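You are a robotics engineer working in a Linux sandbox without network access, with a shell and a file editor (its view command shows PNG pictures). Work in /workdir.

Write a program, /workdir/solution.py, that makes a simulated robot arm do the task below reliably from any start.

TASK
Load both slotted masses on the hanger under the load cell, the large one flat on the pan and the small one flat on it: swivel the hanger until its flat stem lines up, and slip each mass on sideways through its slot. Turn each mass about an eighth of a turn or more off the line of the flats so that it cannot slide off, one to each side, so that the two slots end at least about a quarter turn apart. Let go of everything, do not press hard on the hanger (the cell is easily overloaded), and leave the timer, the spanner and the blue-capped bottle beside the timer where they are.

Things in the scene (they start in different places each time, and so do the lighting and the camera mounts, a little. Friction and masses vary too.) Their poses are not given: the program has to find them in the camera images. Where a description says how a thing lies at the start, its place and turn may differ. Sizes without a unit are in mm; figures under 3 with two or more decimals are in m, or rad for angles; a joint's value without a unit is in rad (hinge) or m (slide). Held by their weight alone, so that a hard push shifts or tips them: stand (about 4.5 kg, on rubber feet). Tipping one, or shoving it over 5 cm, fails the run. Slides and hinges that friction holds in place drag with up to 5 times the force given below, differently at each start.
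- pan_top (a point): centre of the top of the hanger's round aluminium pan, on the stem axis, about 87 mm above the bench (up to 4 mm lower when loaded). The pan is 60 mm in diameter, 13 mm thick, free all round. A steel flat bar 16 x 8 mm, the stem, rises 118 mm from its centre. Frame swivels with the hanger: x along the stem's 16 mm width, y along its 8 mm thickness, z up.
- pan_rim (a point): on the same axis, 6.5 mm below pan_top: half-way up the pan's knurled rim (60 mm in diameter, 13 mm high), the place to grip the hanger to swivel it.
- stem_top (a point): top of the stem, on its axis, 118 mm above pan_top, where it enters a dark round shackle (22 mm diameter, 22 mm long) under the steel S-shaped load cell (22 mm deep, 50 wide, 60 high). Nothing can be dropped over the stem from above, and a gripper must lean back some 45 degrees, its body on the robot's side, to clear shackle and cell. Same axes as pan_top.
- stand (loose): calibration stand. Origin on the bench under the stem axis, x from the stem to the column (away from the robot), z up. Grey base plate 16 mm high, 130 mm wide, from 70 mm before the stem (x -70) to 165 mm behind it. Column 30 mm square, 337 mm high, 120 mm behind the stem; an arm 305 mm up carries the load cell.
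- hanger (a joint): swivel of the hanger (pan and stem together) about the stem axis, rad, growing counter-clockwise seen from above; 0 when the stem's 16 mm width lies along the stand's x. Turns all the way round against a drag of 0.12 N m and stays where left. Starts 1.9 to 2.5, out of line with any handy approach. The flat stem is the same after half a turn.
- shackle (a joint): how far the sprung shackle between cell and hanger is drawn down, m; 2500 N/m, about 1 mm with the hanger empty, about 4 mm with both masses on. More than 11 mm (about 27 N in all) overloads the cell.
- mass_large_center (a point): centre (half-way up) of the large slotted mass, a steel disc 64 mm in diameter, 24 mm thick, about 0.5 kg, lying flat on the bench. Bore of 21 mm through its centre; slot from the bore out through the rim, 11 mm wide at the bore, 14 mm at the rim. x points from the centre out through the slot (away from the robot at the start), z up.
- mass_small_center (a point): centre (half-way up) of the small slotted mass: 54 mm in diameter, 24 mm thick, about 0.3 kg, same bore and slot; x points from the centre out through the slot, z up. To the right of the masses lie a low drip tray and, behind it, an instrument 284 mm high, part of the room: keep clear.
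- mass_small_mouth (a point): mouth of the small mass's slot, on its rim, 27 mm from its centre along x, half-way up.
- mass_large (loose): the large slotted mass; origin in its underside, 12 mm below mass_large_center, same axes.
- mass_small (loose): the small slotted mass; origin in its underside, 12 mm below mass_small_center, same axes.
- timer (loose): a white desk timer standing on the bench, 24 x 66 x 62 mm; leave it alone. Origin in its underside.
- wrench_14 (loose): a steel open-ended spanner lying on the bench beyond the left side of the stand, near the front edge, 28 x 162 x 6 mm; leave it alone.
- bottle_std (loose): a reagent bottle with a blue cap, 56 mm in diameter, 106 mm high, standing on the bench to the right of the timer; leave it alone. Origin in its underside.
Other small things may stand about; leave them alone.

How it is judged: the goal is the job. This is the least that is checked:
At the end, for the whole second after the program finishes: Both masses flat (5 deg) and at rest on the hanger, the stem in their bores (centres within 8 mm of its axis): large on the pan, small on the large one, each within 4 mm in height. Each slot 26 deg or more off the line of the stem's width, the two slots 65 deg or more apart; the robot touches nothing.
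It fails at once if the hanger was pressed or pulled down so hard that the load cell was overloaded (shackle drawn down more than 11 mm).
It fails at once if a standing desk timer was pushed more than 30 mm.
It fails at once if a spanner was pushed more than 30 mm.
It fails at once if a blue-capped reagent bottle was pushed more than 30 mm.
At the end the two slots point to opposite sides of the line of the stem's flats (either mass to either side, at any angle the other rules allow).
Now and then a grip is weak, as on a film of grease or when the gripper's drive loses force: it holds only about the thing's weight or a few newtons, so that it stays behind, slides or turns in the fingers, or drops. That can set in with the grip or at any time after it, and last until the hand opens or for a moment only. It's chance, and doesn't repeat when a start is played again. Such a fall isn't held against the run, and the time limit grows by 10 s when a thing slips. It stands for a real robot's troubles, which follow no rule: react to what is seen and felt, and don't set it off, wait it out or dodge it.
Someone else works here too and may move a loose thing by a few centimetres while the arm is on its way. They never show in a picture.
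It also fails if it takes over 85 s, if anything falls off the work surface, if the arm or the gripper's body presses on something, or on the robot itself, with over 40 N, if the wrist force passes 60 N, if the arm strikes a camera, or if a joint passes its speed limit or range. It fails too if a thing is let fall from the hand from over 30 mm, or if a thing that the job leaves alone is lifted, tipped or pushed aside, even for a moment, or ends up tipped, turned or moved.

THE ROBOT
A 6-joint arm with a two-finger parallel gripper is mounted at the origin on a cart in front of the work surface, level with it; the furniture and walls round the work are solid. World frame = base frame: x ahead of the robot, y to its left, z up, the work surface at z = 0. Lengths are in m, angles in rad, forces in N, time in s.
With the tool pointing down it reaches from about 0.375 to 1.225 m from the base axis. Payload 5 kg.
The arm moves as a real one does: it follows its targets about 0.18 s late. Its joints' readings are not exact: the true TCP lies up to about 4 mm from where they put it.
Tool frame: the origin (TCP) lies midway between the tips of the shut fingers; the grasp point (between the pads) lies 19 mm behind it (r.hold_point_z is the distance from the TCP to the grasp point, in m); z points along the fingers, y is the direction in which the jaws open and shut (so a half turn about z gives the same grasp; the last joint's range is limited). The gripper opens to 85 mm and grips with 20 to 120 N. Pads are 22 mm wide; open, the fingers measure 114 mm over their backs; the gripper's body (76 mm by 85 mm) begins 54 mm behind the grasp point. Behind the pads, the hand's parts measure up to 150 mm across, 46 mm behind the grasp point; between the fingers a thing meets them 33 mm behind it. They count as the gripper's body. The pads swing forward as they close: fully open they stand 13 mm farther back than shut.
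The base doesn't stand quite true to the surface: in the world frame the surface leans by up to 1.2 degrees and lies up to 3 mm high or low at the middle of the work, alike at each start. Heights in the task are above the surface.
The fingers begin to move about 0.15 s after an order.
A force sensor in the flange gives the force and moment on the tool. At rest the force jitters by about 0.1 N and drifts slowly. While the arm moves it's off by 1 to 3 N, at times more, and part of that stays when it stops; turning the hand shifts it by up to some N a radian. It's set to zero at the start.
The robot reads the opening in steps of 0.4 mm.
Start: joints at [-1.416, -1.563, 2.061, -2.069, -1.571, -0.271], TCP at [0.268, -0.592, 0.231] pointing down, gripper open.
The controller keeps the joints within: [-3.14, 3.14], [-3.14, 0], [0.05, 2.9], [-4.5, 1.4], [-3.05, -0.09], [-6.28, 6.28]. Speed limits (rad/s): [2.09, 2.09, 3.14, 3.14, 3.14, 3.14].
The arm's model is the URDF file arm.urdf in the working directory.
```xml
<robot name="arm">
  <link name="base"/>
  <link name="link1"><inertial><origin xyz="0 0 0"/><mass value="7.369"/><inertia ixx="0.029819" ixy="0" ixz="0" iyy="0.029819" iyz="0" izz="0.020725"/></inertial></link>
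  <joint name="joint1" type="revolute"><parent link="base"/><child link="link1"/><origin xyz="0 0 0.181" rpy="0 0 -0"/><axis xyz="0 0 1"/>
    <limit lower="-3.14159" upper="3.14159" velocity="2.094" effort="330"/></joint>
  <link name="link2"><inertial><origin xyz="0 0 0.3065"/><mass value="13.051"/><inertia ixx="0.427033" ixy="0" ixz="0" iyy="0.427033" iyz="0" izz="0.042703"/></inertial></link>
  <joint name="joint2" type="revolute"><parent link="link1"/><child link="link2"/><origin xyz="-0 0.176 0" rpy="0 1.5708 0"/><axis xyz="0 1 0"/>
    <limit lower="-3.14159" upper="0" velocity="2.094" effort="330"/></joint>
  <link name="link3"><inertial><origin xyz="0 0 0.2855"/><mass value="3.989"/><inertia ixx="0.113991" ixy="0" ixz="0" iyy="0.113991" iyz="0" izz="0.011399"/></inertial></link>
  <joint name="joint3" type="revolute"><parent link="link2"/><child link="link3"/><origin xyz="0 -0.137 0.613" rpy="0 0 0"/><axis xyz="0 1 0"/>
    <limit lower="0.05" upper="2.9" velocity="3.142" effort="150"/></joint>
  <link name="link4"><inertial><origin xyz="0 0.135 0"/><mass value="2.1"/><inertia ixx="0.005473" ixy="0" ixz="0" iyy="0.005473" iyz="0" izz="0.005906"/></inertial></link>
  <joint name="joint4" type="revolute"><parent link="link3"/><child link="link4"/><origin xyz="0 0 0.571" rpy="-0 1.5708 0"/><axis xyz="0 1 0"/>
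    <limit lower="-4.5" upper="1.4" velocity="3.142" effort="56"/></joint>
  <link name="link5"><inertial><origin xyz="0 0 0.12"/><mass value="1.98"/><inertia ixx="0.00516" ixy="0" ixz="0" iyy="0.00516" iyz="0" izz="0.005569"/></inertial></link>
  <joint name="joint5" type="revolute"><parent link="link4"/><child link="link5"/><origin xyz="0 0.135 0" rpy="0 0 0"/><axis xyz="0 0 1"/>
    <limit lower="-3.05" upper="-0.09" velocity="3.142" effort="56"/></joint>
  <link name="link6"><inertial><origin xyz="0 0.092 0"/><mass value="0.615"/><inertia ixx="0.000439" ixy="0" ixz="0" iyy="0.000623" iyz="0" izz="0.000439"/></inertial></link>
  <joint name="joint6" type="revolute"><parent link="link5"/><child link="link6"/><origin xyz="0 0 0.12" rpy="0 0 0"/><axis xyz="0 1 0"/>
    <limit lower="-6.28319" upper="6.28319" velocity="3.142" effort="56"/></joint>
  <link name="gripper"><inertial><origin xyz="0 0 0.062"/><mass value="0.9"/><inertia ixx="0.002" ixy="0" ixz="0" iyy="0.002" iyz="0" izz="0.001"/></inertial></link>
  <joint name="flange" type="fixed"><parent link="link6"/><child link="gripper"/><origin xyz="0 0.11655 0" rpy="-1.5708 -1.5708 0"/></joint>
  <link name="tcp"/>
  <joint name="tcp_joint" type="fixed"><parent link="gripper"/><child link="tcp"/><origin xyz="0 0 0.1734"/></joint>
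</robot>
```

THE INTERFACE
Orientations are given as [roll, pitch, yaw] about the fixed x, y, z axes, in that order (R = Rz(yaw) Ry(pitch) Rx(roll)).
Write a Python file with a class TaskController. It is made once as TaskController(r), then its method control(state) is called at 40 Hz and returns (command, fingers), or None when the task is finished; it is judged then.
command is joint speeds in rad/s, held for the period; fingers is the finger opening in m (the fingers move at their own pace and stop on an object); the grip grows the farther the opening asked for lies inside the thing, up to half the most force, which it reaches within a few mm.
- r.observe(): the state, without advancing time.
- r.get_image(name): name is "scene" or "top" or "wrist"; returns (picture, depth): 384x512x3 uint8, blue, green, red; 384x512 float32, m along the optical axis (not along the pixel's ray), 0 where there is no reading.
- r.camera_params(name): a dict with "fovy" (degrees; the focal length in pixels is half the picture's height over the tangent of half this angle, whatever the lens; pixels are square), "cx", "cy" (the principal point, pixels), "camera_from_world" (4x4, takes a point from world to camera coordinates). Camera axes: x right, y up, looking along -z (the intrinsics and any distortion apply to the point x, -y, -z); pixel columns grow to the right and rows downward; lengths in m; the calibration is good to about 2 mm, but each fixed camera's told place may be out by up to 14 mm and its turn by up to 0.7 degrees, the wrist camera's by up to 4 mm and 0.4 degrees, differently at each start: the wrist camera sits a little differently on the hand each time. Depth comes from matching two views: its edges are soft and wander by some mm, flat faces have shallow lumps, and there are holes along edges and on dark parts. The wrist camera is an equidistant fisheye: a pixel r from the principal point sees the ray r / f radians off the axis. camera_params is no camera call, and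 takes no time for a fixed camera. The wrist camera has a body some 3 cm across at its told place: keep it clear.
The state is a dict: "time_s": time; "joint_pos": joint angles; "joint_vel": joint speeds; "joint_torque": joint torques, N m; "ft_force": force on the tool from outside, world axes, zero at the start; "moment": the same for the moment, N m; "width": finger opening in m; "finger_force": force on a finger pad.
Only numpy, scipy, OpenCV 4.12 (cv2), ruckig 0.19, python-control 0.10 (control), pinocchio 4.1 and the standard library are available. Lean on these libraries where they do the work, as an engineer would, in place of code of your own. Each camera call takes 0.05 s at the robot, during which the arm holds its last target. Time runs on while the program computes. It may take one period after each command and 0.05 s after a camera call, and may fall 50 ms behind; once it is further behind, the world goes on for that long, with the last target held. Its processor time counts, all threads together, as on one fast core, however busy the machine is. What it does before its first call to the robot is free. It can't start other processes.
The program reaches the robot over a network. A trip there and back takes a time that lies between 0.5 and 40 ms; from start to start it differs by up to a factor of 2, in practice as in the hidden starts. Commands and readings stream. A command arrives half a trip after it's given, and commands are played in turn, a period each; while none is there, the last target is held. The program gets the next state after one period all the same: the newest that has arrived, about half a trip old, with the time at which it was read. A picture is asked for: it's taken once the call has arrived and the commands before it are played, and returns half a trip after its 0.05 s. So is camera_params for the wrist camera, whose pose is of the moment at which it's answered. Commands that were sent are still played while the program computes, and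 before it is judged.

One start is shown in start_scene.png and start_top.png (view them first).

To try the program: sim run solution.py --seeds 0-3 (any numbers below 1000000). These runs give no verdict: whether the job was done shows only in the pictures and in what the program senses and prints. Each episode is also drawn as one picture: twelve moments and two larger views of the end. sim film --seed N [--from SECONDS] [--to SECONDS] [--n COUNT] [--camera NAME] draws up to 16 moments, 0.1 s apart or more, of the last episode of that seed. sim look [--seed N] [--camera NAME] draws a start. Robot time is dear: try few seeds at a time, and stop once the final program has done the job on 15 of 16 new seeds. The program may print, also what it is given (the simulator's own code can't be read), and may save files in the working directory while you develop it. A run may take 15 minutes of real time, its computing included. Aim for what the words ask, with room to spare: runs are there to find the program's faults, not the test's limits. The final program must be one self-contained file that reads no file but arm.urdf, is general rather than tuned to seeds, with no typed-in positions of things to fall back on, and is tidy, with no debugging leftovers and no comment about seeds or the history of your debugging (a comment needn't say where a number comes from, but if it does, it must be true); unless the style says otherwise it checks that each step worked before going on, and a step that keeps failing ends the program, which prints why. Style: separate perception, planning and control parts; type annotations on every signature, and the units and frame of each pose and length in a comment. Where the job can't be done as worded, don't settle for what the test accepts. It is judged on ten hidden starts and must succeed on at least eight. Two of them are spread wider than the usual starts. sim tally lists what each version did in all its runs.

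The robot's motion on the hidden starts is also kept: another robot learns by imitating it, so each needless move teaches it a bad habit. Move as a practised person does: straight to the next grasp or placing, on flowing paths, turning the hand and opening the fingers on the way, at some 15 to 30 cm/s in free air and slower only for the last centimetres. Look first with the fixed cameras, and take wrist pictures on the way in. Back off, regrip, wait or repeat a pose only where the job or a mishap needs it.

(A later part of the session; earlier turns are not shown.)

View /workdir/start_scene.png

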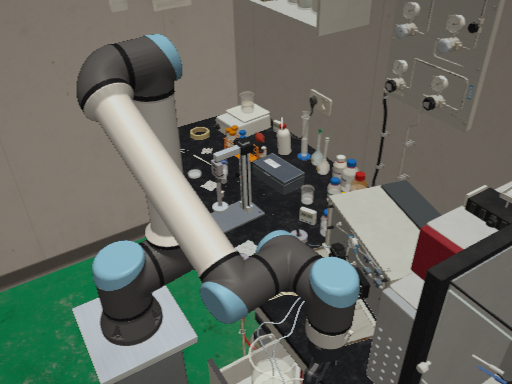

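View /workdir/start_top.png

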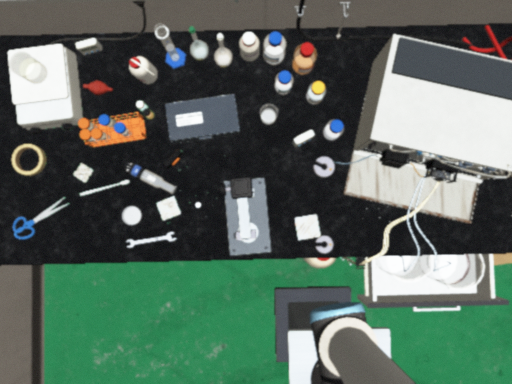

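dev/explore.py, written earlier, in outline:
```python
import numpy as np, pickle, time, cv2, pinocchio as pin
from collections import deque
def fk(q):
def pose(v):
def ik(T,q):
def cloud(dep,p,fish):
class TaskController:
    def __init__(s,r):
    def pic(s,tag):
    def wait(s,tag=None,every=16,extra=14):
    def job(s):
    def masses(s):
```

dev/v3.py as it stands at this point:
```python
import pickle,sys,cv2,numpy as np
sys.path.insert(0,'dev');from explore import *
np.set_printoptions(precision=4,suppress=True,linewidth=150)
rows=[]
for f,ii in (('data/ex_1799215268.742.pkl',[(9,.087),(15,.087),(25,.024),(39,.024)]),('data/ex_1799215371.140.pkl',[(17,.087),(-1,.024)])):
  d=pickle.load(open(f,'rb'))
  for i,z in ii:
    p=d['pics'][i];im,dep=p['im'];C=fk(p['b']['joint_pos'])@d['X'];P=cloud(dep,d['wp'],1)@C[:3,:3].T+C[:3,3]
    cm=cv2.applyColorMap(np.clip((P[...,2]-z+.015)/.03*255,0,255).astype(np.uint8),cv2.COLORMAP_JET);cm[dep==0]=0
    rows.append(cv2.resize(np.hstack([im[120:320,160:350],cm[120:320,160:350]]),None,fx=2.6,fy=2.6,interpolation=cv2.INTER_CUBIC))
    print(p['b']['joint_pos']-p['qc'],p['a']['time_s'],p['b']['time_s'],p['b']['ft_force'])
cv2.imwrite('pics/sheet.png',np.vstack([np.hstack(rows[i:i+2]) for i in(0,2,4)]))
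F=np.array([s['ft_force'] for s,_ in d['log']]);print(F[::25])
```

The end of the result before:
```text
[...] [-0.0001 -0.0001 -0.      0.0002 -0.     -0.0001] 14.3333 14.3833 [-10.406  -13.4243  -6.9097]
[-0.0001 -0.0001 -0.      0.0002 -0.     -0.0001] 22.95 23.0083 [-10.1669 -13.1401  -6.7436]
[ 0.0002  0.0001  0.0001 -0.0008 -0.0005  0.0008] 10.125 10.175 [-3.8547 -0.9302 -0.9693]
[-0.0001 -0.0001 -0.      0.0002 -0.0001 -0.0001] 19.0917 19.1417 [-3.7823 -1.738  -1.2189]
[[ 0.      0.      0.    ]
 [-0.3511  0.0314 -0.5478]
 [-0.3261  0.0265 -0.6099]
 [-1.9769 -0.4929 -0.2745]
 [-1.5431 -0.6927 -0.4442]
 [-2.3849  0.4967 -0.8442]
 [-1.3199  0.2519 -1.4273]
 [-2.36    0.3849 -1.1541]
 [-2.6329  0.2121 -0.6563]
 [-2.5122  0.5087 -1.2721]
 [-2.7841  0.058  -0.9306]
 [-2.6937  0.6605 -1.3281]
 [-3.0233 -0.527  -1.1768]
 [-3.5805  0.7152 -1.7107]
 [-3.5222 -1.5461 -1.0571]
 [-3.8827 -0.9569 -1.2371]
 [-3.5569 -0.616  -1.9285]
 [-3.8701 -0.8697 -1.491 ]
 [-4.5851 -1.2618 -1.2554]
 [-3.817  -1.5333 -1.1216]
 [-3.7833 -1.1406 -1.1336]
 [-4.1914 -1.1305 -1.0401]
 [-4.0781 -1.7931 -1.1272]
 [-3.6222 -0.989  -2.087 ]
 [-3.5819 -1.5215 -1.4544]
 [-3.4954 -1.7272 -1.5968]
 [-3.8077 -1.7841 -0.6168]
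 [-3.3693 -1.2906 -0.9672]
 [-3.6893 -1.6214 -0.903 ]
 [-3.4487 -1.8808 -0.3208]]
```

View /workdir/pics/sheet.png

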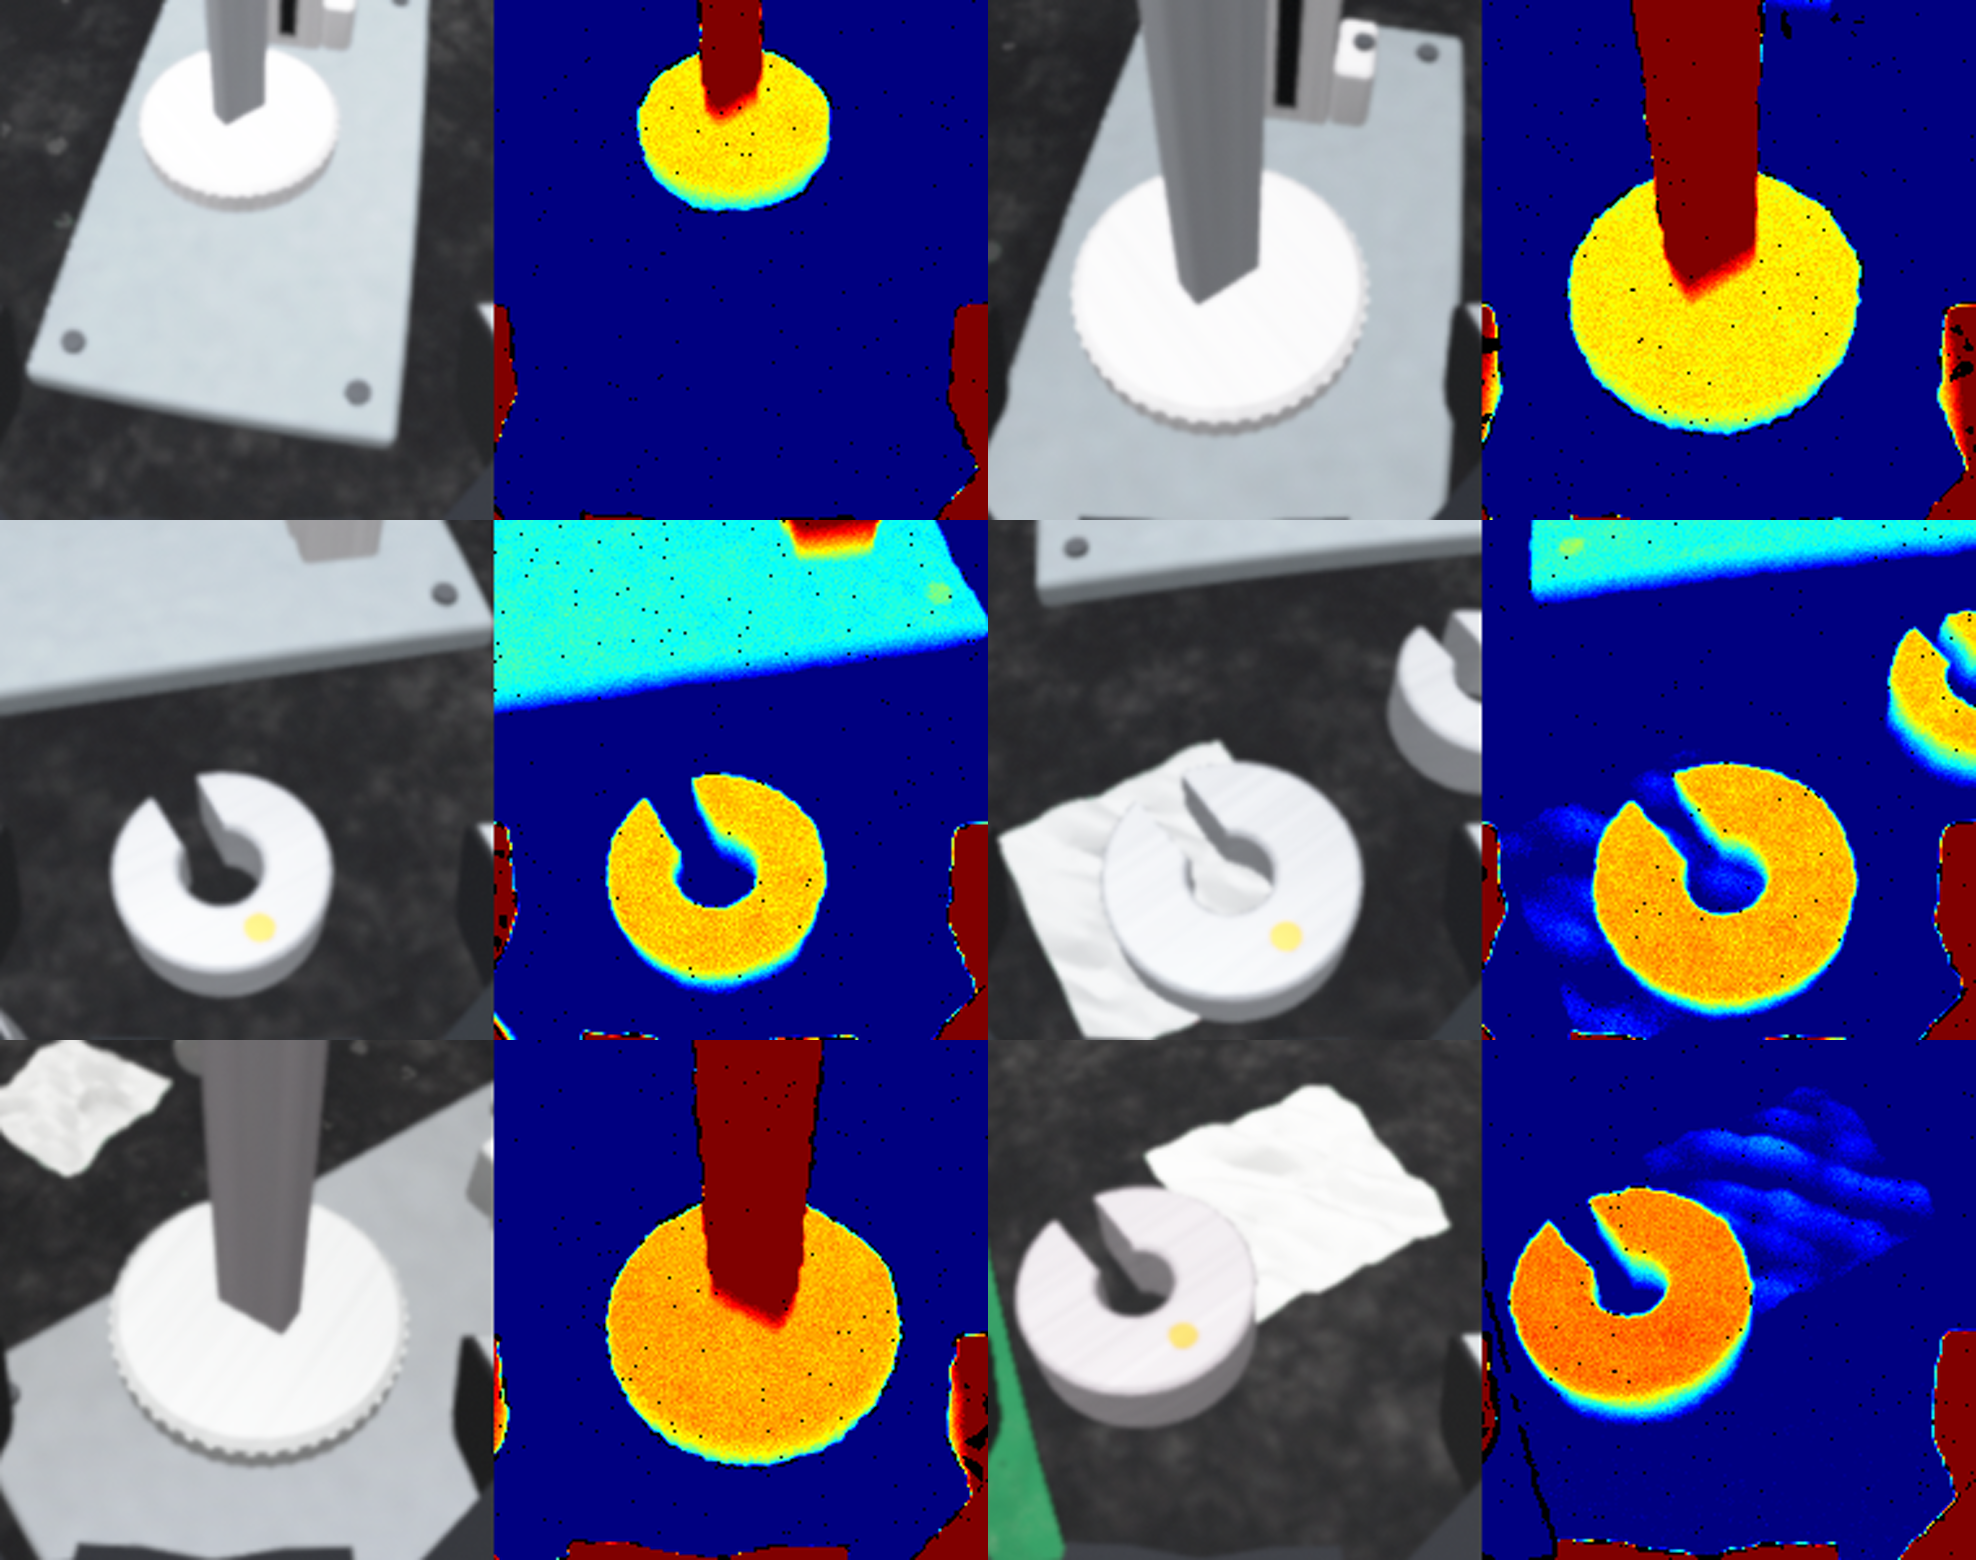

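```bash
cd /workdir; mkdir -p src; cat > src/a_head.py <<'E'
"""Load two slotted masses on the hanger under a load cell.

The hand leans back throughout. It swivels the hanger by its pan, then for each mass grips the rim,
slides the slot over the stem, turns the mass about the stem and sets it down.

Lengths are in m, angles in rad, forces in N and times in s. Frames:
  world  the robot's base frame.
  bench  the world frame tilted so that z is the bench's normal. Everything is in this frame unless
         a comment says otherwise. A heading is an angle about its z axis, from its x axis.
  tool   origin at the TCP, z along the fingers, y across the jaws, x towards the wrist camera.
"""
from __future__ import annotations

import itertools
from collections import deque
from collections.abc import Callable, Generator, Iterable, Iterator
from dataclasses import dataclass, replace
from typing import Any, TypeVar

import cv2
import numpy as np
import pinocchio as pin
from scipy import ndimage, optimize

cv2.setNumThreads(1)

Array = np.ndarray
State = dict[str, Any]
Result = TypeVar("Result")
Steps = Generator[None, None, Result]  # a piece of the job that yields once per control period

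PERIOD = 0.025  # s
UP = np.array([0.0, 0.0, 1.0])

# Sizes of the things, m.
MASS_THICKNESS = 0.024
BORE_RADIUS = 0.0105
SLOT_HALF_WIDTHS = (0.0055, 0.007)  # at the bore, at the rim
PAN_RADIUS = 0.030
PAN_HEIGHT = 0.087  # top of the empty pan above the bench
STEM_HALF_SIZE = np.array([0.008, 0.004])  # half width, half thickness
COLUMN_OFFSET = 0.120  # from the stem to the column

# Sizes of the hand, m.
FULL_OPENING = 0.085
PAD_HALF_WIDTH = 0.011
PAD_LENGTH = 0.0375
PAD_SETBACK = 0.013  # of the open pads' tips behind the TCP


@dataclass(frozen=True)
class Mass:
    name: str
    radius: float  # m
    weight: float  # N, nominal


LARGE = Mass("large mass", 0.032, 4.9)
SMALL = Mass("small mass", 0.027, 2.9)


class JobFailed(Exception):
    """The job cannot go on; the message says why."""


def wrap(angle: Any, period: float = 2 * np.pi) -> Any:
    """The equivalent angle (rad) nearest to zero."""
    return (angle + period / 2) % period - period / 2


def along(heading: Any) -> Array:
    """Level unit vector(s) of the heading(s)."""
    return np.stack([np.cos(heading), np.sin(heading), np.zeros_like(heading)], axis=-1)


def bearing(vector: Array) -> float:
    """Heading (rad) of a vector."""
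    return float(np.arctan2(vector[1], vector[0]))


def transform(pose: Array, points: Array) -> Array:
    """Points (..., 3) taken through a 4x4 pose."""
    return points @ pose[:3, :3].T + pose[:3, 3]


def plane_pose(origin: Array, normal: Array, heading: float) -> Array:
    """4x4 pose with z along the normal and x as near the heading as that allows."""
    y_axis = np.cross(normal, along(heading))
    y_axis /= np.linalg.norm(y_axis)
    pose = np.eye(4)
    pose[:3] = np.column_stack([np.cross(y_axis, normal), y_axis, normal, origin])
    return pose

E
cat > src/b_perc.py <<'E'

# ======================================================================================================
# Perception
# ======================================================================================================

class Lens:
    """Pinhole or equidistant fisheye. Camera frame: x right, y up, looking along -z."""

    def __init__(self, params: dict[str, Any], fisheye: bool) -> None:
        self.fisheye = fisheye
        self.focal = 192 / np.tan(np.radians(params["fovy"]) / 2)  # pixels
        self.centre = np.array([params["cx"], params["cy"]])  # pixels
        x, y = np.meshgrid((np.arange(512) - params["cx"]) / self.focal, (np.arange(384) - params["cy"]) / self.focal)
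        off_axis = np.hypot(x, y) + 1e-9
        stretch = np.tan(off_axis) / off_axis if fisheye else 1.0
        self.rays = np.dstack([x * stretch, -y * stretch, -np.ones_like(x)]).astype(np.float32)

    def project(self, points: Array) -> Array:
        """Pixels (column, row) of points in the camera frame (m)."""
        flat = points[..., :2] * [1, -1]
        if not self.fisheye:
            return self.centre + self.focal * flat / -points[..., 2:]
        radius = np.linalg.norm(flat, axis=-1, keepdims=True) + 1e-12
        return self.centre + self.focal * np.arctan2(radius, -points[..., 2:]) * flat / radius


@dataclass
class View:
    """One picture and where it was taken from."""
    grey: Array
    depth: Array  # m along the optical axis, 0 where unknown
    lens: Lens
    pose: Array  # 4x4, bench from camera
    hand: Array  # 4x4, bench from tool, at the same moment

    def cloud(self, centre: Array, reach: float) -> Array:
        """The measured points (n, 3) that lie within `reach` of `centre` on every axis."""
        corners = centre + reach * np.array(list(itertools.product((-1, 0, 1), repeat=3)))
        pixels = self.lens.project(transform(np.linalg.inv(self.pose), corners))
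        (left, top), (right, bottom) = np.clip([pixels.min(0), pixels.max(0)], 0, [512, 384]).astype(int)
        depth = self.depth[top:bottom, left:right]
        points = (self.lens.rays[top:bottom, left:right] * depth[..., None])[depth > 0]
        points = transform(self.pose.astype(np.float32), points)
        near = np.abs(points - centre.astype(np.float32)) < reach
        return points[near[:, 0] & near[:, 1] & near[:, 2]].astype(float)

    def brightness(self, points: Array) -> Array:
        """Grey level of the picture at the points."""
        pixels = self.lens.project(transform(np.linalg.inv(self.pose), points))
        return ndimage.map_coordinates(self.grey, [pixels[..., 1], pixels[..., 0]], float, order=1, mode="nearest")

    def gap(self, points: Array) -> Array:
        """How far (m) the camera sees past each point: negative where it is hidden, NaN where unknown."""
        local = transform(np.linalg.inv(self.pose), points)
        pixels = self.lens.project(local)
        depth = ndimage.map_coordinates(self.depth, [pixels[..., 1], pixels[..., 0]], order=0)
        return np.where(depth > 0, depth + local[..., 2], np.nan)


@dataclass
class Disc:
    """A mass, or the pan with its stem."""
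    top: Array  # m, centre of the top face
    heading: float  # rad: of a mass's slot, or of the stem's width
    normal: Array  # unit normal of the top face

    @property
    def pose(self) -> Array:
        """4x4, bench from top face."""
        return plane_pose(self.top, self.normal, self.heading)

    @property
    def tilt(self) -> float:
        """Angle (rad) off level."""
        return float(np.arccos(min(self.normal[2], 1.0)))

    @staticmethod
    def at(pose: Array) -> Disc:
        """The disc whose top face has this 4x4 pose."""
        return Disc(pose[:3, 3].copy(), bearing(pose[:3, 0]), pose[:3, 2].copy())


def fit_plane(points: Array, tolerances: Iterable[float]) -> tuple[Array, Array]:
    """Coefficients of z = a x + b y + c, refitted to the points within each tolerance (m), and the inliers."""
    design = np.column_stack([points[:, :2], np.ones(len(points))])
    inliers = np.ones(len(points), bool)
    for tolerance in tolerances:
        kept = design[inliers]
        plane = np.linalg.lstsq(kept.T @ kept, kept.T @ points[inliers, 2], rcond=None)[0]
        inliers = np.abs(design @ plane - points[:, 2]) < tolerance
    return plane, inliers


def normal_of(plane: Array) -> Array:
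    """Unit normal of z = a x + b y + c."""
    normal = np.array([-plane[0], -plane[1], 1.0])
    return normal / np.linalg.norm(normal)


def edge_offsets(view: View, points: Array, normals: Array, reach: float, signed: bool) -> tuple[Array, Array]:
    """Distance (m) along each normal to the sharpest step in brightness, and its slope (grey levels per mm).

    With `signed`, only steps that darken along the normal count.
    """
    steps = np.linspace(-reach, reach, 25)
    spacing = steps[1] - steps[0]
    profiles = view.brightness(points[:, None] + steps[:, None] * normals[:, None])
    slopes = -ndimage.gaussian_filter1d(profiles, 1.2, axis=1, order=1, mode="nearest") / (1000 * spacing)
    slopes = slopes if signed else np.abs(slopes)
    best = np.argmax(slopes[:, 1:-1], axis=1) + 1
    before, peak, after = (slopes[np.arange(len(points)), best + k] for k in (-1, 0, 1))
    between = np.clip(0.5 * (after - before) / np.maximum(2 * peak - before - after, 1e-6), -1, 1)
    return steps[best] + between * spacing, np.maximum(peak, 0.0)


def robust_solve(design: Array, offsets: Array, weights: Array, scale: float, damping: Array) -> tuple[Array, Array]:
    """Damped least squares with a Cauchy loss of the given scale: the solution and the residuals."""
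    residuals = offsets
    for spread in scale * np.array([6.0, 3.0, 1.5, 1.0, 1.0]):
        weighted = design.T * (weights / (1 + (residuals / spread) ** 2))
        solution = np.linalg.solve(weighted @ design + np.diag(damping), weighted @ offsets)
        residuals = offsets - design @ solution
    return solution, residuals


def find_ring(points: Array, guess: Array, radius: float, reach: float, rise: float) -> Array | None:
    """Centre of the level ring of this outer radius that best matches the points.

    It is sought within `reach` of the guess sideways and `rise` in height (all m).
    """
    cell, layer = 0.0025, 0.003
    half = int((radius + 0.009) / cell)
    distance = cell * np.hypot(*np.mgrid[-half:half + 1, -half:half + 1])
    face = (distance > BORE_RADIUS + 0.001) & (distance < radius)
    empty = (distance < BORE_RADIUS - 0.003) | ((distance > radius + 0.002) & (distance < radius + 0.009))
    kernel = (face / face.sum() - empty / empty.sum()).astype(np.float32)
    span = np.array([int(reach / cell) + half] * 2 + [int(rise / layer) + 1])
    index = np.round((points - guess) / [cell, cell, layer] + [0, 0, 0.5]).astype(int) + span
    index = index[((index >= 0) & (index <= 2 * span)).all(axis=1)]
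    filled = np.zeros(2 * span[[2, 0, 1]] + 1, np.float32)
    filled[index[:, 2], index[:, 0], index[:, 1]] = 1
    scores = np.array([cv2.matchTemplate(slab, kernel, cv2.TM_CCORR) for slab in np.maximum(filled[:-1], filled[1:])])
    level, row, column = np.unravel_index(np.argmax(scores), scores.shape)
    if scores[level, row, column] < 0.4:
        return None
    return guess + (np.array([row + half, column + half, level]) - span) * [cell, cell, layer]


def fit_face(points: Array, guess: Disc, radius: float, tolerances: tuple[float, ...]) -> Disc | None:
    """The guess moved onto the plane of the points that lie near its top face."""
    pose = guess.pose
    local = transform(np.linalg.inv(pose), points)
    distance = np.hypot(local[:, 0], local[:, 1])
    local = local[(distance > BORE_RADIUS + 0.003) & (distance < radius - 0.003) & (np.abs(local[:, 2]) < tolerances[0])]
    if len(local) < 80:
        return None
    plane, inliers = fit_plane(local, tolerances[1:])
    if inliers.sum() < 0.5 * len(local):
        return None
    return Disc(guess.top + plane[2] * guess.normal, guess.heading, pose[:3, :3] @ normal_of(plane))


def find_slot(view: View, disc: Disc, radius: float) -> float:
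    """Heading (rad) in which the camera sees into the top face, or failing that cannot see the face."""
    angles = np.radians(np.arange(-180, 180, 3.0))
    fan = np.linspace(BORE_RADIUS + 0.005, radius - 0.003, 8)[:, None, None] * along(angles)
    gap = view.gap(transform(disc.pose, fan))
    evidence = (gap > 0.003).mean(axis=0) - (np.abs(gap) < 0.002).mean(axis=0)
    evidence = ndimage.gaussian_filter1d(evidence, 3.0, mode="wrap") + 0.05 * np.cos(angles)
    return disc.heading + float(angles[np.argmax(evidence)])


def outline(radius: float, slotted: bool) -> tuple[Array, Array]:
    """Points (m) on the edge of a top face and their outward normals, in the face's frame."""
    rim = along(np.linspace(0.35, 2 * np.pi - 0.35, 72) if slotted else np.linspace(0, 2 * np.pi, 80, endpoint=False))
    points, normals = [radius * rim], [rim]
    if slotted:
        bore = along(np.linspace(0.8, 2 * np.pi - 0.8, 28))
        points.append(BORE_RADIUS * bore)
        normals.append(-bore)
        x = np.linspace(BORE_RADIUS + 0.001, radius - 0.003, 14)
        y = np.interp(x, (BORE_RADIUS, radius), SLOT_HALF_WIDTHS)
        for side in (1.0, -1.0):
            points.append(np.column_stack([x, side * y, np.zeros_like(x)]))
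            normals.append(np.tile([0.0, -side, 0.0], (len(x), 1)))
    return np.vstack(points), np.vstack(normals)


def fit_outline(view: View, disc: Disc, radius: float, slotted: bool) -> Disc | None:
    """The disc slid and turned in its own plane onto the edges in the picture; None if they do not fit."""
    points, normals = outline(radius, slotted)
    lever = points[:, 0] * normals[:, 1] - points[:, 1] * normals[:, 0]
    design = np.column_stack([normals[:, :2], lever / radius, np.ones(len(points))])  # last: blur swells the face
    pose = disc.pose
    for reach in (0.004, 0.002):
        edge, outward = transform(pose, points), normals @ pose[:3, :3].T
        hidden = (view.gap(edge - 0.002 * outward) < -0.004) | (view.gap(edge + 0.002 * outward) < -0.004)
        offsets, slopes = edge_offsets(view, edge, outward, reach, signed=False)
        weights = np.clip((slopes - 4) / 20, 0, 1) * ~hidden
        (x, y, turn, _), residuals = robust_solve(design, offsets, weights, 0.0004, np.array([0.05, 0.05, 0.05, 3.0]))
        pose = pose @ plane_pose(np.array([x, y, 0.0]), UP, turn / radius)
    fitting = weights * (np.abs(residuals) < 0.0008)
    return Disc.at(pose) if fitting.sum() > max(0.2 * len(points), 0.6 * weights.sum()) else None


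def fit_mass(view: View, points: Array, mass: Mass, guess: Disc, slack: float) -> Disc | None:
    """Pose of a mass whose top face lies within `slack` (m) of the guess's plane."""
    disc = fit_face(points, guess, mass.radius, (slack, 0.003, 0.0015, 0.001))
    if disc is None:
        return None
    return fit_outline(view, replace(disc, heading=find_slot(view, disc, mass.radius)), mass.radius, slotted=True)


def see_mass(view: View, mass: Mass, guess: Disc, reach: float, rise: float) -> Disc | None:
    """A mass lying level within `reach` of the guess sideways and `rise` in height (m)."""
    points = view.cloud(guess.top, max(reach + mass.radius + 0.01, rise))
    top = find_ring(points, guess.top, mass.radius, reach, rise)
    return None if top is None else fit_mass(view, points, mass, Disc(top, guess.heading, UP), 0.005)


def see_held_mass(view: View, mass: Mass, guess: Disc) -> Disc | None:
    """A mass between the fingers, which may have slid or pitched a little from the guess."""
    points = view.cloud(guess.top, mass.radius + 0.025)
    face = fit_face(points, guess, mass.radius, (0.015, 0.006, 0.003, 0.0015, 0.001))
    if face is None:
        return None
    top = find_ring(transform(np.linalg.inv(face.pose), points), np.zeros(3), mass.radius, 0.015, 0.002)
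    if top is None:
        return None
    return fit_mass(view, points, mass, replace(face, top=transform(face.pose, top * [1, 1, 0])), 0.004)


def see_stem(view: View, guess: Disc, reach: float, lowest: float) -> Disc | None:
    """The hanger, placed and turned by the piece of stem that begins `lowest` (m) above the pan.

    The stem is sought within `reach` (m) of the guess; the pan's height is kept.
    """
    middle = guess.top + (lowest + 0.02) * UP
    points = view.cloud(middle, max(reach, 0.02))
    points = points[np.abs(points[:, 2] - middle[2]) < 0.02]
    in_tool = transform(np.linalg.inv(view.hand), points)
    points = points[(in_tool[:, 2] > 0) | (np.abs(in_tool[:, 1]) < 0.02), :2]  # not the fingers
    if len(points) < 60:
        return None
    seen = np.median(points, axis=0)
    points = points[np.linalg.norm(points - seen, axis=1) < 0.014]
    if len(points) < 60:
        return None
    points = points[::len(points) // 400 + 1] - seen
    sight = seen - view.pose[:2, 3]
    sight /= np.linalg.norm(sight)

    def misfit(bar: Array) -> Array:
        """Distance (mm) of each point from the near faces of a bar at (x mm, y mm, heading)."""
        axes = np.array([[np.cos(bar[2]), -np.sin(bar[2])], [np.sin(bar[2]), np.cos(bar[2])]])
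        local = (1000 * points - bar[:2]) @ axes
        outside = np.maximum(np.abs(local) - 1000 * STEM_HALF_SIZE, 0)
        inside = (1000 * STEM_HALF_SIZE + local * np.sign(sight @ axes)).min(axis=1)
        return np.hypot(*outside.T) - np.maximum(inside, 0)

    shifts = [(ahead * sight + side * np.array([-sight[1], sight[0]])) for ahead in (4, 6, 8) for side in (-1.5, 1.5)]
    starts = [np.append(shift, heading) for heading in np.radians(np.arange(0, 180, 15)) for shift in shifts]
    start = min(starts, key=lambda bar: np.minimum(np.abs(misfit(bar)), 2.0).sum())
    fit = optimize.least_squares(misfit, start, loss="cauchy", f_scale=0.5, x_scale=[1, 1, 0.1], ftol=1e-4, max_nfev=12)
    if np.median(np.abs(fit.fun)) > 0.8:
        return None
    heading = guess.heading + wrap(fit.x[2] - guess.heading, np.pi)
    return Disc(np.append(seen + fit.x[:2] / 1000, guess.top[2]), heading, UP)


def see_empty_hanger(view: View, guess: Disc, reach: float, rise: float) -> Disc | None:
    """The empty hanger, its pan within `reach` of the guess sideways and `rise` in height (m)."""
    points = view.cloud(guess.top, reach + PAN_RADIUS + 0.01)
    top = find_ring(points, guess.top, PAN_RADIUS, reach, rise)
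    pan = None if top is None else fit_face(points, Disc(top, guess.heading, UP), PAN_RADIUS, (0.005, 0.002, 0.001))
    return None if pan is None else see_stem(view, pan, 0.02, 0.006)
E
cat > dev/t1.py <<'E'
import pickle,sys,time
exec(open('src/a_head.py').read()+open('src/b_perc.py').read())
sys.path.insert(0,'dev');from explore import fk
np.set_printoptions(precision=2,suppress=True,linewidth=170)
for f,c in (('data/ex_1799215268.742.pkl',[.541,.254,.091]),('data/ex_1799215371.140.pkl',[.525,.369,.092])):
  d=pickle.load(open(f,'rb'));lens=Lens(d['wp'],True)
  for i,p in enumerate(d['pics']):
    im,dep=p['im'];b=p['b'];H=fk(b['joint_pos']);v=View(cv2.cvtColor(im,cv2.COLOR_BGR2GRAY),dep,lens,H@d['X'],H)
    vel=(fk(b['joint_pos']+.01*b['joint_vel'])-H)[:3,3]*1e5
    t=time.process_time();h=see_empty_hanger(v,Disc(np.array(c),2.2,UP),.05,.02);t=time.process_time()-t
    if h:
        pts=v.cloud(h.top,.04);pan=fit_face(pts,h,.03,(.004,.002,.001));o=fit_outline(v,pan,.03,False)
        print(i,p['tag'],h.top*1e3,'%.1f'%np.degrees(h.heading),None if o is None else (o.top-h.top)*1e3,pan.normal[:2]*57.3,'v',vel,'%.0fms'%(t*1e3),'%.3f'%(b['time_s']-p['a']['time_s']))
  for m,c in {'data/ex_1799215268.742.pkl':[(SMALL,[.59,.109,.028]),(LARGE,[.494,.083,.028])]}.get(f,[(SMALL,[.638,.152,.028]),(LARGE,[.4315,.03,.028]),(LARGE,[.638,.152,.028]),(SMALL,[.4315,.03,.028])]):
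   print(m)
   for i,p in enumerate(d['pics']):
    im,dep=p['im'];b=p['b'];H=fk(b['joint_pos']);v=View(cv2.cvtColor(im,cv2.COLOR_BGR2GRAY),dep,lens,H@d['X'],H)
    vel=(fk(b['joint_pos']+.01*b['joint_vel'])-H)[:3,3]*1e5
    t=time.process_time();h=see_mass(v,m,Disc(np.array(c),1.5,UP),.06,.01);t=time.process_time()-t
    if h:print(i,p['tag'],h.top*1e3,'%.1f'%np.degrees(h.heading),h.normal[:2]*57.3,'v',vel,'%.0fms'%(t*1e3),'d %.2f'%np.linalg.norm(h.top-v.pose[:3,3]))
E
OMP_NUM_THREADS=1 python dev/t1.py
```

```text
6 in [544.23 268.39  93.47] 124.3 [-0.37 -2.23 -0.02] [-0.83  0.08] v [ 12.76 261.69 -56.56] 43ms 0.050
7 in [544.87 271.32  92.18] 126.1 [-0.53 -1.32 -0.03] [-1.29  0.2 ] v [ 13.53 253.23 -51.82] 53ms 0.058
8 in [545.57 259.58  91.17] 128.4 [-2.14  0.01 -0.  ] [-0.06 -0.15] v [ -1.06  77.32 -19.38] 62ms 0.050
9 pre [545.52 254.81  91.45] 127.9 [-2.32 -0.11  0.01] [ 0.38 -0.09] v [ 0.18  1.26 -0.79] 55ms 0.050
10 app [546.52 254.74  90.92] 127.0 [-2.27 -0.05  0.01] [ 0.26 -0.29] v [ 21.68  -0.38 -12.  ] 52ms 0.050
11 app [548.94 254.41  89.64] 127.1 [-2.24  0.01  0.01] [ 0.49 -0.17] v [ 66.77  -3.11 -33.71] 62ms 0.050
12 app [549.1  254.02  89.48] 126.9 [-1.89  0.03  0.  ] [ 0.42 -0.  ] v [ 69.79  -1.37 -33.82] 68ms 0.050
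13 app [549.18 253.7   89.49] 127.4 [-1.67  0.01  0.02] [ 1.07 -0.08] v [ 69.18  -0.8  -32.25] 78ms 0.050
14 app [547.24 253.53  90.56] 128.0 [-1.56 -0.06  0.01] [0.63 0.07] v [ 26.02   0.76 -11.19] 77ms 0.058
15 at [545.89 253.37  91.28] 126.0 [-1.58  0.07  0.02] [0.47 0.01] v [0.04 2.19 0.21] 82ms 0.050
16 at2 [546.03 253.19  91.87] 125.7 [-0.46 -1.68 -0.01] [0.64 0.24] v [-1.99  0.17 -0.88] 77ms 0.050
17 at3 [549.12 251.31  92.24] 126.2 [-0.68 -1.17  0.01] [0.48 0.23] v [-0.38  0.14 -1.45] 77ms 0.050
18 out [548.07 249.72  92.97] 125.3 [-0.71 -1.21  0.02] [0.45 0.29] v [-21.91 -36.74  19.9 ] 76ms 0.050
19 out [545.84 245.67  95.04] 125.1 [-0.96 -1.19  0.01] [0.47 0.23] v [ -67.97 -101.91   54.35] 68ms 0.050
20 out [546.09 246.12  95.06] 125.7 [-0.99 -1.54  0.01] [0.35 0.05] v [-48.82 -70.17  36.76] 53ms 0.058
21 out [549.31 250.65  92.83] 125.9 [-1.09 -1.67 -0.  ] [0.29 0.09] v [-2.27  1.81 -0.86] 51ms 0.050
22 tomass [552.25 245.14  91.99] 126.8 [-0.76 -1.99 -0.  ] [0.36 0.15] v [  84.37 -133.05  -10.81] 57ms 0.050
23 tomass [553.73 239.93  91.39] 127.9 [-0.41 -2.82  0.02] [0.47 0.72] v [ 111.91 -185.95  -13.46] 36ms 0.050
24 premass [550.93 249.21  91.78] 124.4 [-0.29 -3.51  0.04] [0.39 0.49] v [-0.32 -0.66 -1.16] 34ms 0.050
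25 mass [550.75 249.64  91.81] 124.4 [-0.01 -3.78  0.04] [0.2  0.19] v [ 0.5  -0.16  0.59] 54ms 0.050
26 tomass [548.82 243.89  97.51] 124.9 [-0.09 -3.65  0.01] [0.08 0.47] v [ -33.3  -102.94  108.6 ] 55ms 0.058
27 tomass [548.71 237.89  92.81] 122.9 [-0.34 -3.38 -0.  ] [0.34 0.59] v [ -43.29 -220.81   19.49] 41ms 0.050
28 tomass [548.58 235.76  91.27] 124.8 [-0.64 -3.78 -0.03] [-0.06 -0.48] v [ -42.06 -238.06    2.52] 46ms 0.050
36 tomass [549.61 260.31  90.36] 126.6 [-1.11 -1.75  0.08] [0.33 0.39] v [-26.47 241.87  -0.12] 46ms 0.050
37 tomass [549.99 253.8   91.21] 125.2 [-1.1  -2.65  0.02] [0.53 0.43] v [-11.13  87.45   0.21] 47ms 0.050
38 premass [550.68 248.78  91.29] 126.8 [-1.12 -2.52 -0.  ] [0.29 0.8 ] v [ 1.02 -0.5   1.21] 33ms 0.050
39 mass [550.19 249.31  91.42] 127.9 [-0.78 -3.63  0.07] [-0.06  0.55] v [-0.86  0.58 -0.86] 46ms 0.058
Mass(name='small mass', radius=0.027, weight=2.9)
4 in [580.16 124.2   33.82] 97.0 [-0.57  1.21] v [ 84.37 252.51 -18.47] 29ms d 0.46
5 in [583.06 123.6   32.51] 97.9 [-1.26  0.48] v [ 19.74 258.66 -55.78] 30ms d 0.39
6 in [583.68 125.23  31.54] 98.2 [-1.08  0.42] v [ 12.76 261.69 -56.56] 31ms d 0.34
7 in [584.98 128.86  30.07] 97.6 [-1.41  0.38] v [ 13.53 253.23 -51.82] 35ms d 0.32
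8 in [582.09 117.79  27.91] 97.4 [-0.03  0.27] v [ -1.06  77.32 -19.38] 31ms d 0.33
9 pre [580.94 112.65  27.95] 97.4 [ 0.55 -0.01] v [ 0.18  1.26 -0.79] 28ms d 0.33
10 app [581.89 112.64  27.58] 97.5 [0.17 0.13] v [ 21.68  -0.38 -12.  ] 28ms d 0.33
11 app [584.25 112.42  26.32] 97.1 [0.37 0.5 ] v [ 66.77  -3.11 -33.71] 30ms d 0.32
12 app [584.5  112.19  26.29] 96.9 [0.23 0.54] v [ 69.79  -1.37 -33.82] 30ms d 0.30
13 app [584.69 111.88  26.19] 97.0 [0.29 0.45] v [ 69.18  -0.8  -32.25] 28ms d 0.28
14 app [582.79 111.65  27.3 ] 97.4 [ 0.26 -0.13] v [ 26.02   0.76 -11.19] 35ms d 0.27
15 at [581.33 111.78  28.05] 96.8 [0.08 0.25] v [0.04 2.19 0.21] 30ms d 0.26
23 tomass [591.39  96.83  29.09] 98.1 [0.13 0.5 ] v [ 111.91 -185.95  -13.46] 38ms d 0.25
24 premass [586.26 104.97  29.6 ] 97.7 [0.97 0.84] v [-0.32 -0.66 -1.16] 35ms d 0.25
25 mass [586.14 105.66  29.35] 97.7 [0.1  0.47] v [ 0.5  -0.16  0.59] 56ms d 0.19
26 tomass [584.15  99.84  35.2 ] 97.8 [0.44 0.34] v [ -33.3  -102.94  108.6 ] 51ms d 0.20
27 tomass [583.95  93.63  30.37] 97.5 [0.44 0.75] v [ -43.29 -220.81   19.49] 37ms d 0.27
28 tomass [583.65  91.05  28.97] 97.1 [0.8  1.32] v [ -42.06 -238.06    2.52] 28ms d 0.33
29 tomass [583.3   90.44  27.85] 97.1 [-0.45  1.11] v [ -41.68 -239.68    1.18] 21ms d 0.41
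30 tomass [583.4   92.13  27.12] 97.0 [0.21 0.51] v [ -33.49 -175.55   -2.01] 22ms d 0.50
31 premass [585.43 101.26  26.53] 97.7 [0.56 2.64] v [ 0.38 -1.83  0.03] 19ms d 0.53
32 mass [584.83 100.47  27.43] 98.0 [-0.16 -0.74] v [-1.14  3.13 -0.09] 17ms d 0.46
33 tomass [583.06  95.68  32.33] 97.4 [0.66 0.35] v [ -34.69 -102.36  108.55] 19ms d 0.47
34 tomass [583.68 110.9   28.4 ] 97.7 [0.6  0.55] v [-29.46 192.85  17.68] 19ms d 0.50
35 tomass [583.86 114.23  27.95] 95.6 [-0.17  1.98] v [-26.09 243.18  -1.56] 26ms d 0.43
36 tomass [583.91 115.3   28.7 ] 95.3 [0.15 0.51] v [-26.47 241.87  -0.12] 28ms d 0.35
37 tomass [584.67 109.49  29.18] 95.3 [-0.06  1.11] v [-11.13  87.45   0.21] 33ms d 0.30
38 premass [585.27 104.48  29.51] 96.6 [-0.08 -0.36] v [ 1.02 -0.5   1.21] 28ms d 0.30
39 mass [585.19 105.23  29.26] 94.9 [0.35 0.9 ] v [-0.86  0.58 -0.86] 40ms d 0.23
Mass(name='large mass', radius=0.032, weight=4.9)
2 in [484.07  92.7   32.81] 105.2 [0.06 0.42] v [ 86.09 255.25 -19.5 ] 16ms d 0.61
3 in [486.66  92.59  33.29] 106.1 [-0.42  0.79] v [ 87.72 254.03 -16.72] 17ms d 0.51
4 in [489.48  92.93  33.52] 107.0 [-0.37  0.47] v [ 84.37 252.51 -18.47] 24ms d 0.43
5 in [492.11  92.87  31.15] 107.6 [-0.98  0.53] v [ 19.74 258.66 -55.78] 25ms d 0.36
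6 in [492.93  94.16  30.09] 108.9 [-0.93  0.16] v [ 12.76 261.69 -56.56] 34ms d 0.30
7 in [494.15  97.8   28.54] 107.4 [-1.31  0.11] v [ 13.53 253.23 -51.82] 32ms d 0.29
8 in [490.97  87.5   28.08] 116.3 [0.11 0.07] v [ -1.06  77.32 -19.38] 26ms d 0.30
9 pre [489.65  83.01  28.93] 116.3 [0.51 0.47] v [ 0.18  1.26 -0.79] 26ms d 0.31
10 app [490.62  82.87  28.45] 116.4 [0.53 0.16] v [ 21.68  -0.38 -12.  ] 25ms d 0.31
11 app [492.99  82.59  27.06] 114.0 [-0.01  0.22] v [ 66.77  -3.11 -33.71] 26ms d 0.30
12 app [493.4   82.35  27.21] 106.9 [0.69 0.07] v [ 69.79  -1.37 -33.82] 26ms d 0.28
13 app [493.6   82.02  26.97] 85.9 [0.94 0.14] v [ 69.18  -0.8  -32.25] 24ms d 0.27
14 app [491.62  81.89  28.31] 85.9 [ 0.58 -0.66] v [ 26.02   0.76 -11.19] 24ms d 0.26
15 at [490.31  81.74  28.92] 85.9 [ 0.68 -0.53] v [0.04 2.19 0.21] 23ms d 0.26
27 tomass [492.49  64.22  31.36] 107.9 [0.7  0.34] v [ -43.29 -220.81   19.49] 37ms d 0.25
28 tomass [492.12  61.94  29.62] 107.1 [0.13 0.29] v [ -42.06 -238.06    2.52] 31ms d 0.31
29 tomass [491.67  60.71  28.89] 104.7 [-0.05  1.07] v [ -41.68 -239.68    1.18] 23ms d 0.38
30 tomass [491.64  62.35  28.25] 105.7 [0.7  0.27] v [ -33.49 -175.55   -2.01] 20ms d 0.46
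31 premass [493.51  71.9   27.83] 105.4 [0.98 1.12] v [ 0.38 -1.83  0.03] 19ms d 0.49
32 mass [493.56  71.49  28.33] 105.5 [0.84 0.48] v [-1.14  3.13 -0.09] 21ms d 0.43
33 tomass [491.68  67.07  33.2 ] 105.4 [0.66 0.48] v [ -34.69 -102.36  108.55] 21ms d 0.44
34 tomass [492.01  80.93  29.71] 105.3 [0.46 0.5 ] v [-29.46 192.85  17.68] 23ms d 0.46
35 tomass [492.42  85.19  28.85] 105.1 [0.72 0.46] v [-26.09 243.18  -1.56] 25ms d 0.39
36 tomass [492.52  86.06  29.51] 105.2 [0.31 0.57] v [-26.47 241.87  -0.12] 31ms d 0.31
37 tomass [493.31  80.36  30.01] 105.5 [0.49 1.1 ] v [-11.13  87.45   0.21] 39ms d 0.26
38 premass [493.96  75.34  30.17] 105.9 [0.56 0.67] v [ 1.02 -0.5   1.21] 37ms d 0.25
39 mass [494.14  75.72  30.02] 106.7 [0.31 0.59] v [-0.86  0.58 -0.86] 51ms d 0.19
7 in [528.55 382.8   93.71] 108.8 [-1.33 -1.83 -0.02] [-0.59  0.11] v [ -4.75 263.24 -45.1 ] 38ms 0.050
8 in [528.62 385.36  92.41] 114.6 [-1.59 -0.97 -0.  ] [-0.99 -0.01] v [ -4.57 258.1  -44.95] 47ms 0.058
9 pre [529.52 368.41  92.  ] 114.4 [-2.38  0.15 -0.01] [ 0.55 -0.35] v [-0.97  1.88 -0.67] 52ms 0.050
10 app [530.59 368.39  91.56] 116.5 [-2.59  0.19 -0.01] [ 0.38 -0.49] v [ 23.99   4.34 -10.22] 48ms 0.050
11 app [532.88 368.43  90.41] 114.5 [-2.31  0.43  0.01] [ 0.46 -0.2 ] v [ 66.29   8.73 -30.27] 53ms 0.050
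12 app [533.14 368.42  90.39] 115.2 [-2.13  0.16  0.01] [0.77 0.03] v [ 67.06  11.39 -32.95] 56ms 0.050
13 app [533.01 368.45  90.42] 115.8 [-1.85 -0.04  0.01] [ 0.79 -0.16] v [ 69.37  10.55 -29.3 ] 67ms 0.050
14 app [532.15 368.08  90.89] 115.6 [-1.76 -0.08  0.04] [ 0.85 -0.03] v [ 47.09   6.97 -18.34] 68ms 0.050
15 at [529.79 367.46  92.12] 115.7 [-1.89  0.12 -0.  ] [ 0.73 -0.09] v [ 1.31 -0.68  0.49] 73ms 0.058
16 at2 [529.78 367.23  92.77] 114.5 [-1.36 -0.72  0.02] [0.74 0.13] v [-2.81  1.3  -0.64] 77ms 0.050
17 at3 [531.08 366.38  93.23] 113.7 [-1.11 -1.12  0.01] [0.55 0.2 ] v [ 0.27 -0.26 -0.41] 69ms 0.050
18 out [530.09 364.68  93.98] 113.6 [-1.14 -1.01  0.01] [0.63 0.27] v [-23.97 -36.87  17.88] 68ms 0.050
19 out [527.52 361.16  95.9 ] 113.8 [-1.08 -1.33  0.02] [0.68 0.17] v [ -66.78 -104.7    55.74] 69ms 0.050
20 out [528.18 362.37  95.59] 113.7 [-1.1  -1.56 -0.01] [0.29 0.22] v [-49.92 -75.47  37.45] 53ms 0.050
21 out [531.08 366.29  93.76] 113.4 [-1.16 -1.56  0.01] [0.13 0.09] v [-1.42  0.98  0.65] 55ms 0.050
22 tomass [534.92 361.05  93.25] 113.4 [-1.05 -1.97 -0.02] [ 0.26 -0.02] v [  92.86 -124.7    -8.25] 54ms 0.050
23 tomass [537.59 355.72  93.19] 114.8 [-0.64 -3.16  0.03] [0.19 0.47] v [ 138.18 -190.68   -6.13] 44ms 0.058
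24 tomass [536.63 355.98  92.67] 116.8 [ 0.55 -3.02 -0.  ] [0.07 0.82] v [ 120.45 -168.6    -5.25] 38ms 0.050
25 premass [533.11 364.93  93.04] 117.5 [ 0.11 -3.22  0.07] [ 0.32 -0.07] v [ 1.   -1.04  0.3 ] 36ms 0.050
26 mass [532.59 364.95  93.19] 118.7 [ 0.2  -3.19  0.02] [0.15 0.31] v [-2.18  2.6  -0.98] 40ms 0.050
27 tomass [530.87 360.06  97.9 ] 118.0 [-1.38 -2.42  0.08] [ 0.34 -0.11] v [ -35.26 -100.58  110.77] 44ms 0.050
28 tomass [523.83 358.06  93.95] 114.6 [ 0.15 -2.69  0.02] [0.44 0.49] v [-187.12 -123.7    16.52] 37ms 0.050
29 tomass [523.05 357.63  91.8 ] 114.5 [-0.58 -3.22  0.04] [1.56 1.39] v [-203.65 -123.15   -0.41] 32ms 0.050
30 tomass [528.22 359.42  90.99] 115.5 [-1.74 -2.51  0.03] [0.59 0.34] v [-107.37  -62.28    1.36] 28ms 0.058
Mass(name='small mass', radius=0.027, weight=2.9)
5 in [639.27 179.51  32.52] 75.8 [-0.37  0.52] v [  3.48 264.16 -46.73] 23ms d 0.44
6 in [639.3  180.74  32.47] 74.6 [-0.3   0.47] v [ -4.22 264.2  -44.23] 25ms d 0.39
7 in [639.39 182.27  31.7 ] 74.7 [-0.71  0.61] v [ -4.75 263.24 -45.1 ] 25ms d 0.36
8 in [640.3  185.61  30.08] 74.0 [-0.57  0.61] v [ -4.57 258.1  -44.95] 24ms d 0.37
9 pre [637.01 168.27  27.01] 73.1 [0.79 0.15] v [-0.97  1.88 -0.67] 20ms d 0.40
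10 app [638.13 168.26  26.57] 73.4 [0.97 0.17] v [ 23.99   4.34 -10.22] 21ms d 0.40
11 app [640.46 168.58  25.62] 73.2 [1.04 0.46] v [ 66.29   8.73 -30.27] 20ms d 0.39
12 app [640.8  168.37  25.61] 73.4 [1.27 0.34] v [ 67.06  11.39 -32.95] 21ms d 0.37
13 app [640.76 168.19  25.82] 74.1 [ 0.48 -0.2 ] v [ 69.37  10.55 -29.3 ] 26ms d 0.36
14 app [639.79 168.02  26.32] 73.1 [1.11 0.22] v [ 47.09   6.97 -18.34] 25ms d 0.34
15 at [637.51 167.46  27.43] 73.1 [0.77 0.34] v [ 1.31 -0.68  0.49] 25ms d 0.33
16 at2 [638.18 166.08  28.64] 72.9 [0.15 0.92] v [-2.81  1.3  -0.64] 23ms d 0.31
20 out [636.07 161.37  32.41] 72.5 [1.48 1.61] v [-49.92 -75.47  37.45] 21ms d 0.30
21 out [639.08 165.09  30.3 ] 73.3 [0.89 0.79] v [-1.42  0.98  0.65] 22ms d 0.31
22 tomass [643.96 160.28  29.37] 72.0 [-1.08  1.9 ] v [  92.86 -124.7    -8.25] 24ms d 0.30
24 tomass [646.41 153.81  29.79] 76.2 [0.8  0.44] v [ 120.45 -168.6    -5.25] 34ms d 0.25
25 premass [640.75 161.76  30.05] 76.6 [0.64 1.06] v [ 1.   -1.04  0.3 ] 35ms d 0.26
26 mass [640.34 162.17  30.17] 76.5 [0.4  0.41] v [-2.18  2.6  -0.98] 50ms d 0.19
27 tomass [638.62 157.32  35.07] 76.4 [0.48 0.71] v [ -35.26 -100.58  110.77] 45ms d 0.20
28 tomass [631.33 155.29  31.01] 76.0 [0.54 0.38] v [-187.12 -123.7    16.52] 34ms d 0.27
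29 tomass [630.07 154.34  29.68] 74.8 [0.77 0.73] v [-203.65 -123.15   -0.41] 27ms d 0.33
30 tomass [633.91 155.78  29.5 ] 75.2 [ 0.71 -0.39] v [-107.37  -62.28    1.36] 23ms d 0.40
31 premass [639.98 159.12  29.  ] 72.4 [1.1  1.62] v [-0.56 -1.16  1.13] 21ms d 0.42
32 mass [639.71 159.77  29.49] 72.6 [0.4  1.07] v [ 0.38  1.5  -0.14] 23ms d 0.36
Mass(name='large mass', radius=0.032, weight=4.9)
6 in [419.87  75.6   30.32] 109.1 [-0.69  0.23] v [ -4.22 264.2  -44.23] 32ms d 0.30
8 in [420.95  79.83  27.84] 94.9 [-0.79 -0.12] v [ -4.57 258.1  -44.95] 22ms d 0.33
30 tomass [413.25  54.06  31.5 ] 107.0 [0.23 0.84] v [-107.37  -62.28    1.36] 33ms d 0.26
31 premass [419.34  57.38  31.3 ] 107.2 [0.35 0.72] v [-0.56 -1.16  1.13] 34ms d 0.27
32 mass [419.27  57.95  31.6 ] 107.0 [0.31 0.74] v [ 0.38  1.5  -0.14] 47ms d 0.20
Mass(name='large mass', radius=0.032, weight=4.9)
9 pre [637.68 172.47  26.71] 69.0 [0.33 0.75] v [-0.97  1.88 -0.67] 20ms d 0.40
10 app [639.73 172.51  26.26] 72.9 [0.48 0.91] v [ 23.99   4.34 -10.22] 21ms d 0.40
11 app [639.85 172.3   25.27] 64.9 [0.62 1.31] v [ 66.29   8.73 -30.27] 23ms d 0.39
16 at2 [639.12 167.1   28.51] 73.8 [0.04 1.43] v [-2.81  1.3  -0.64] 21ms d 0.31
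Mass(name='small mass', radius=0.027, weight=2.9)
6 in [421.13  71.36  30.35] 108.6 [-0.75  0.3 ] v [ -4.22 264.2  -44.23] 31ms d 0.30
8 in [423.78  76.54  27.9 ] 94.8 [-0.51 -0.32] v [ -4.57 258.1  -44.95] 22ms d 0.33
30 tomass [413.92  48.97  31.49] 104.4 [0.2  1.17] v [-107.37  -62.28    1.36] 37ms d 0.26
31 premass [419.31  52.39  31.35] 102.7 [0.4 0.9] v [-0.56 -1.16  1.13] 36ms d 0.27
32 mass [420.6   53.07  31.63] 106.2 [0.15 0.97] v [ 0.38  1.5  -0.14] 53ms d 0.20
```

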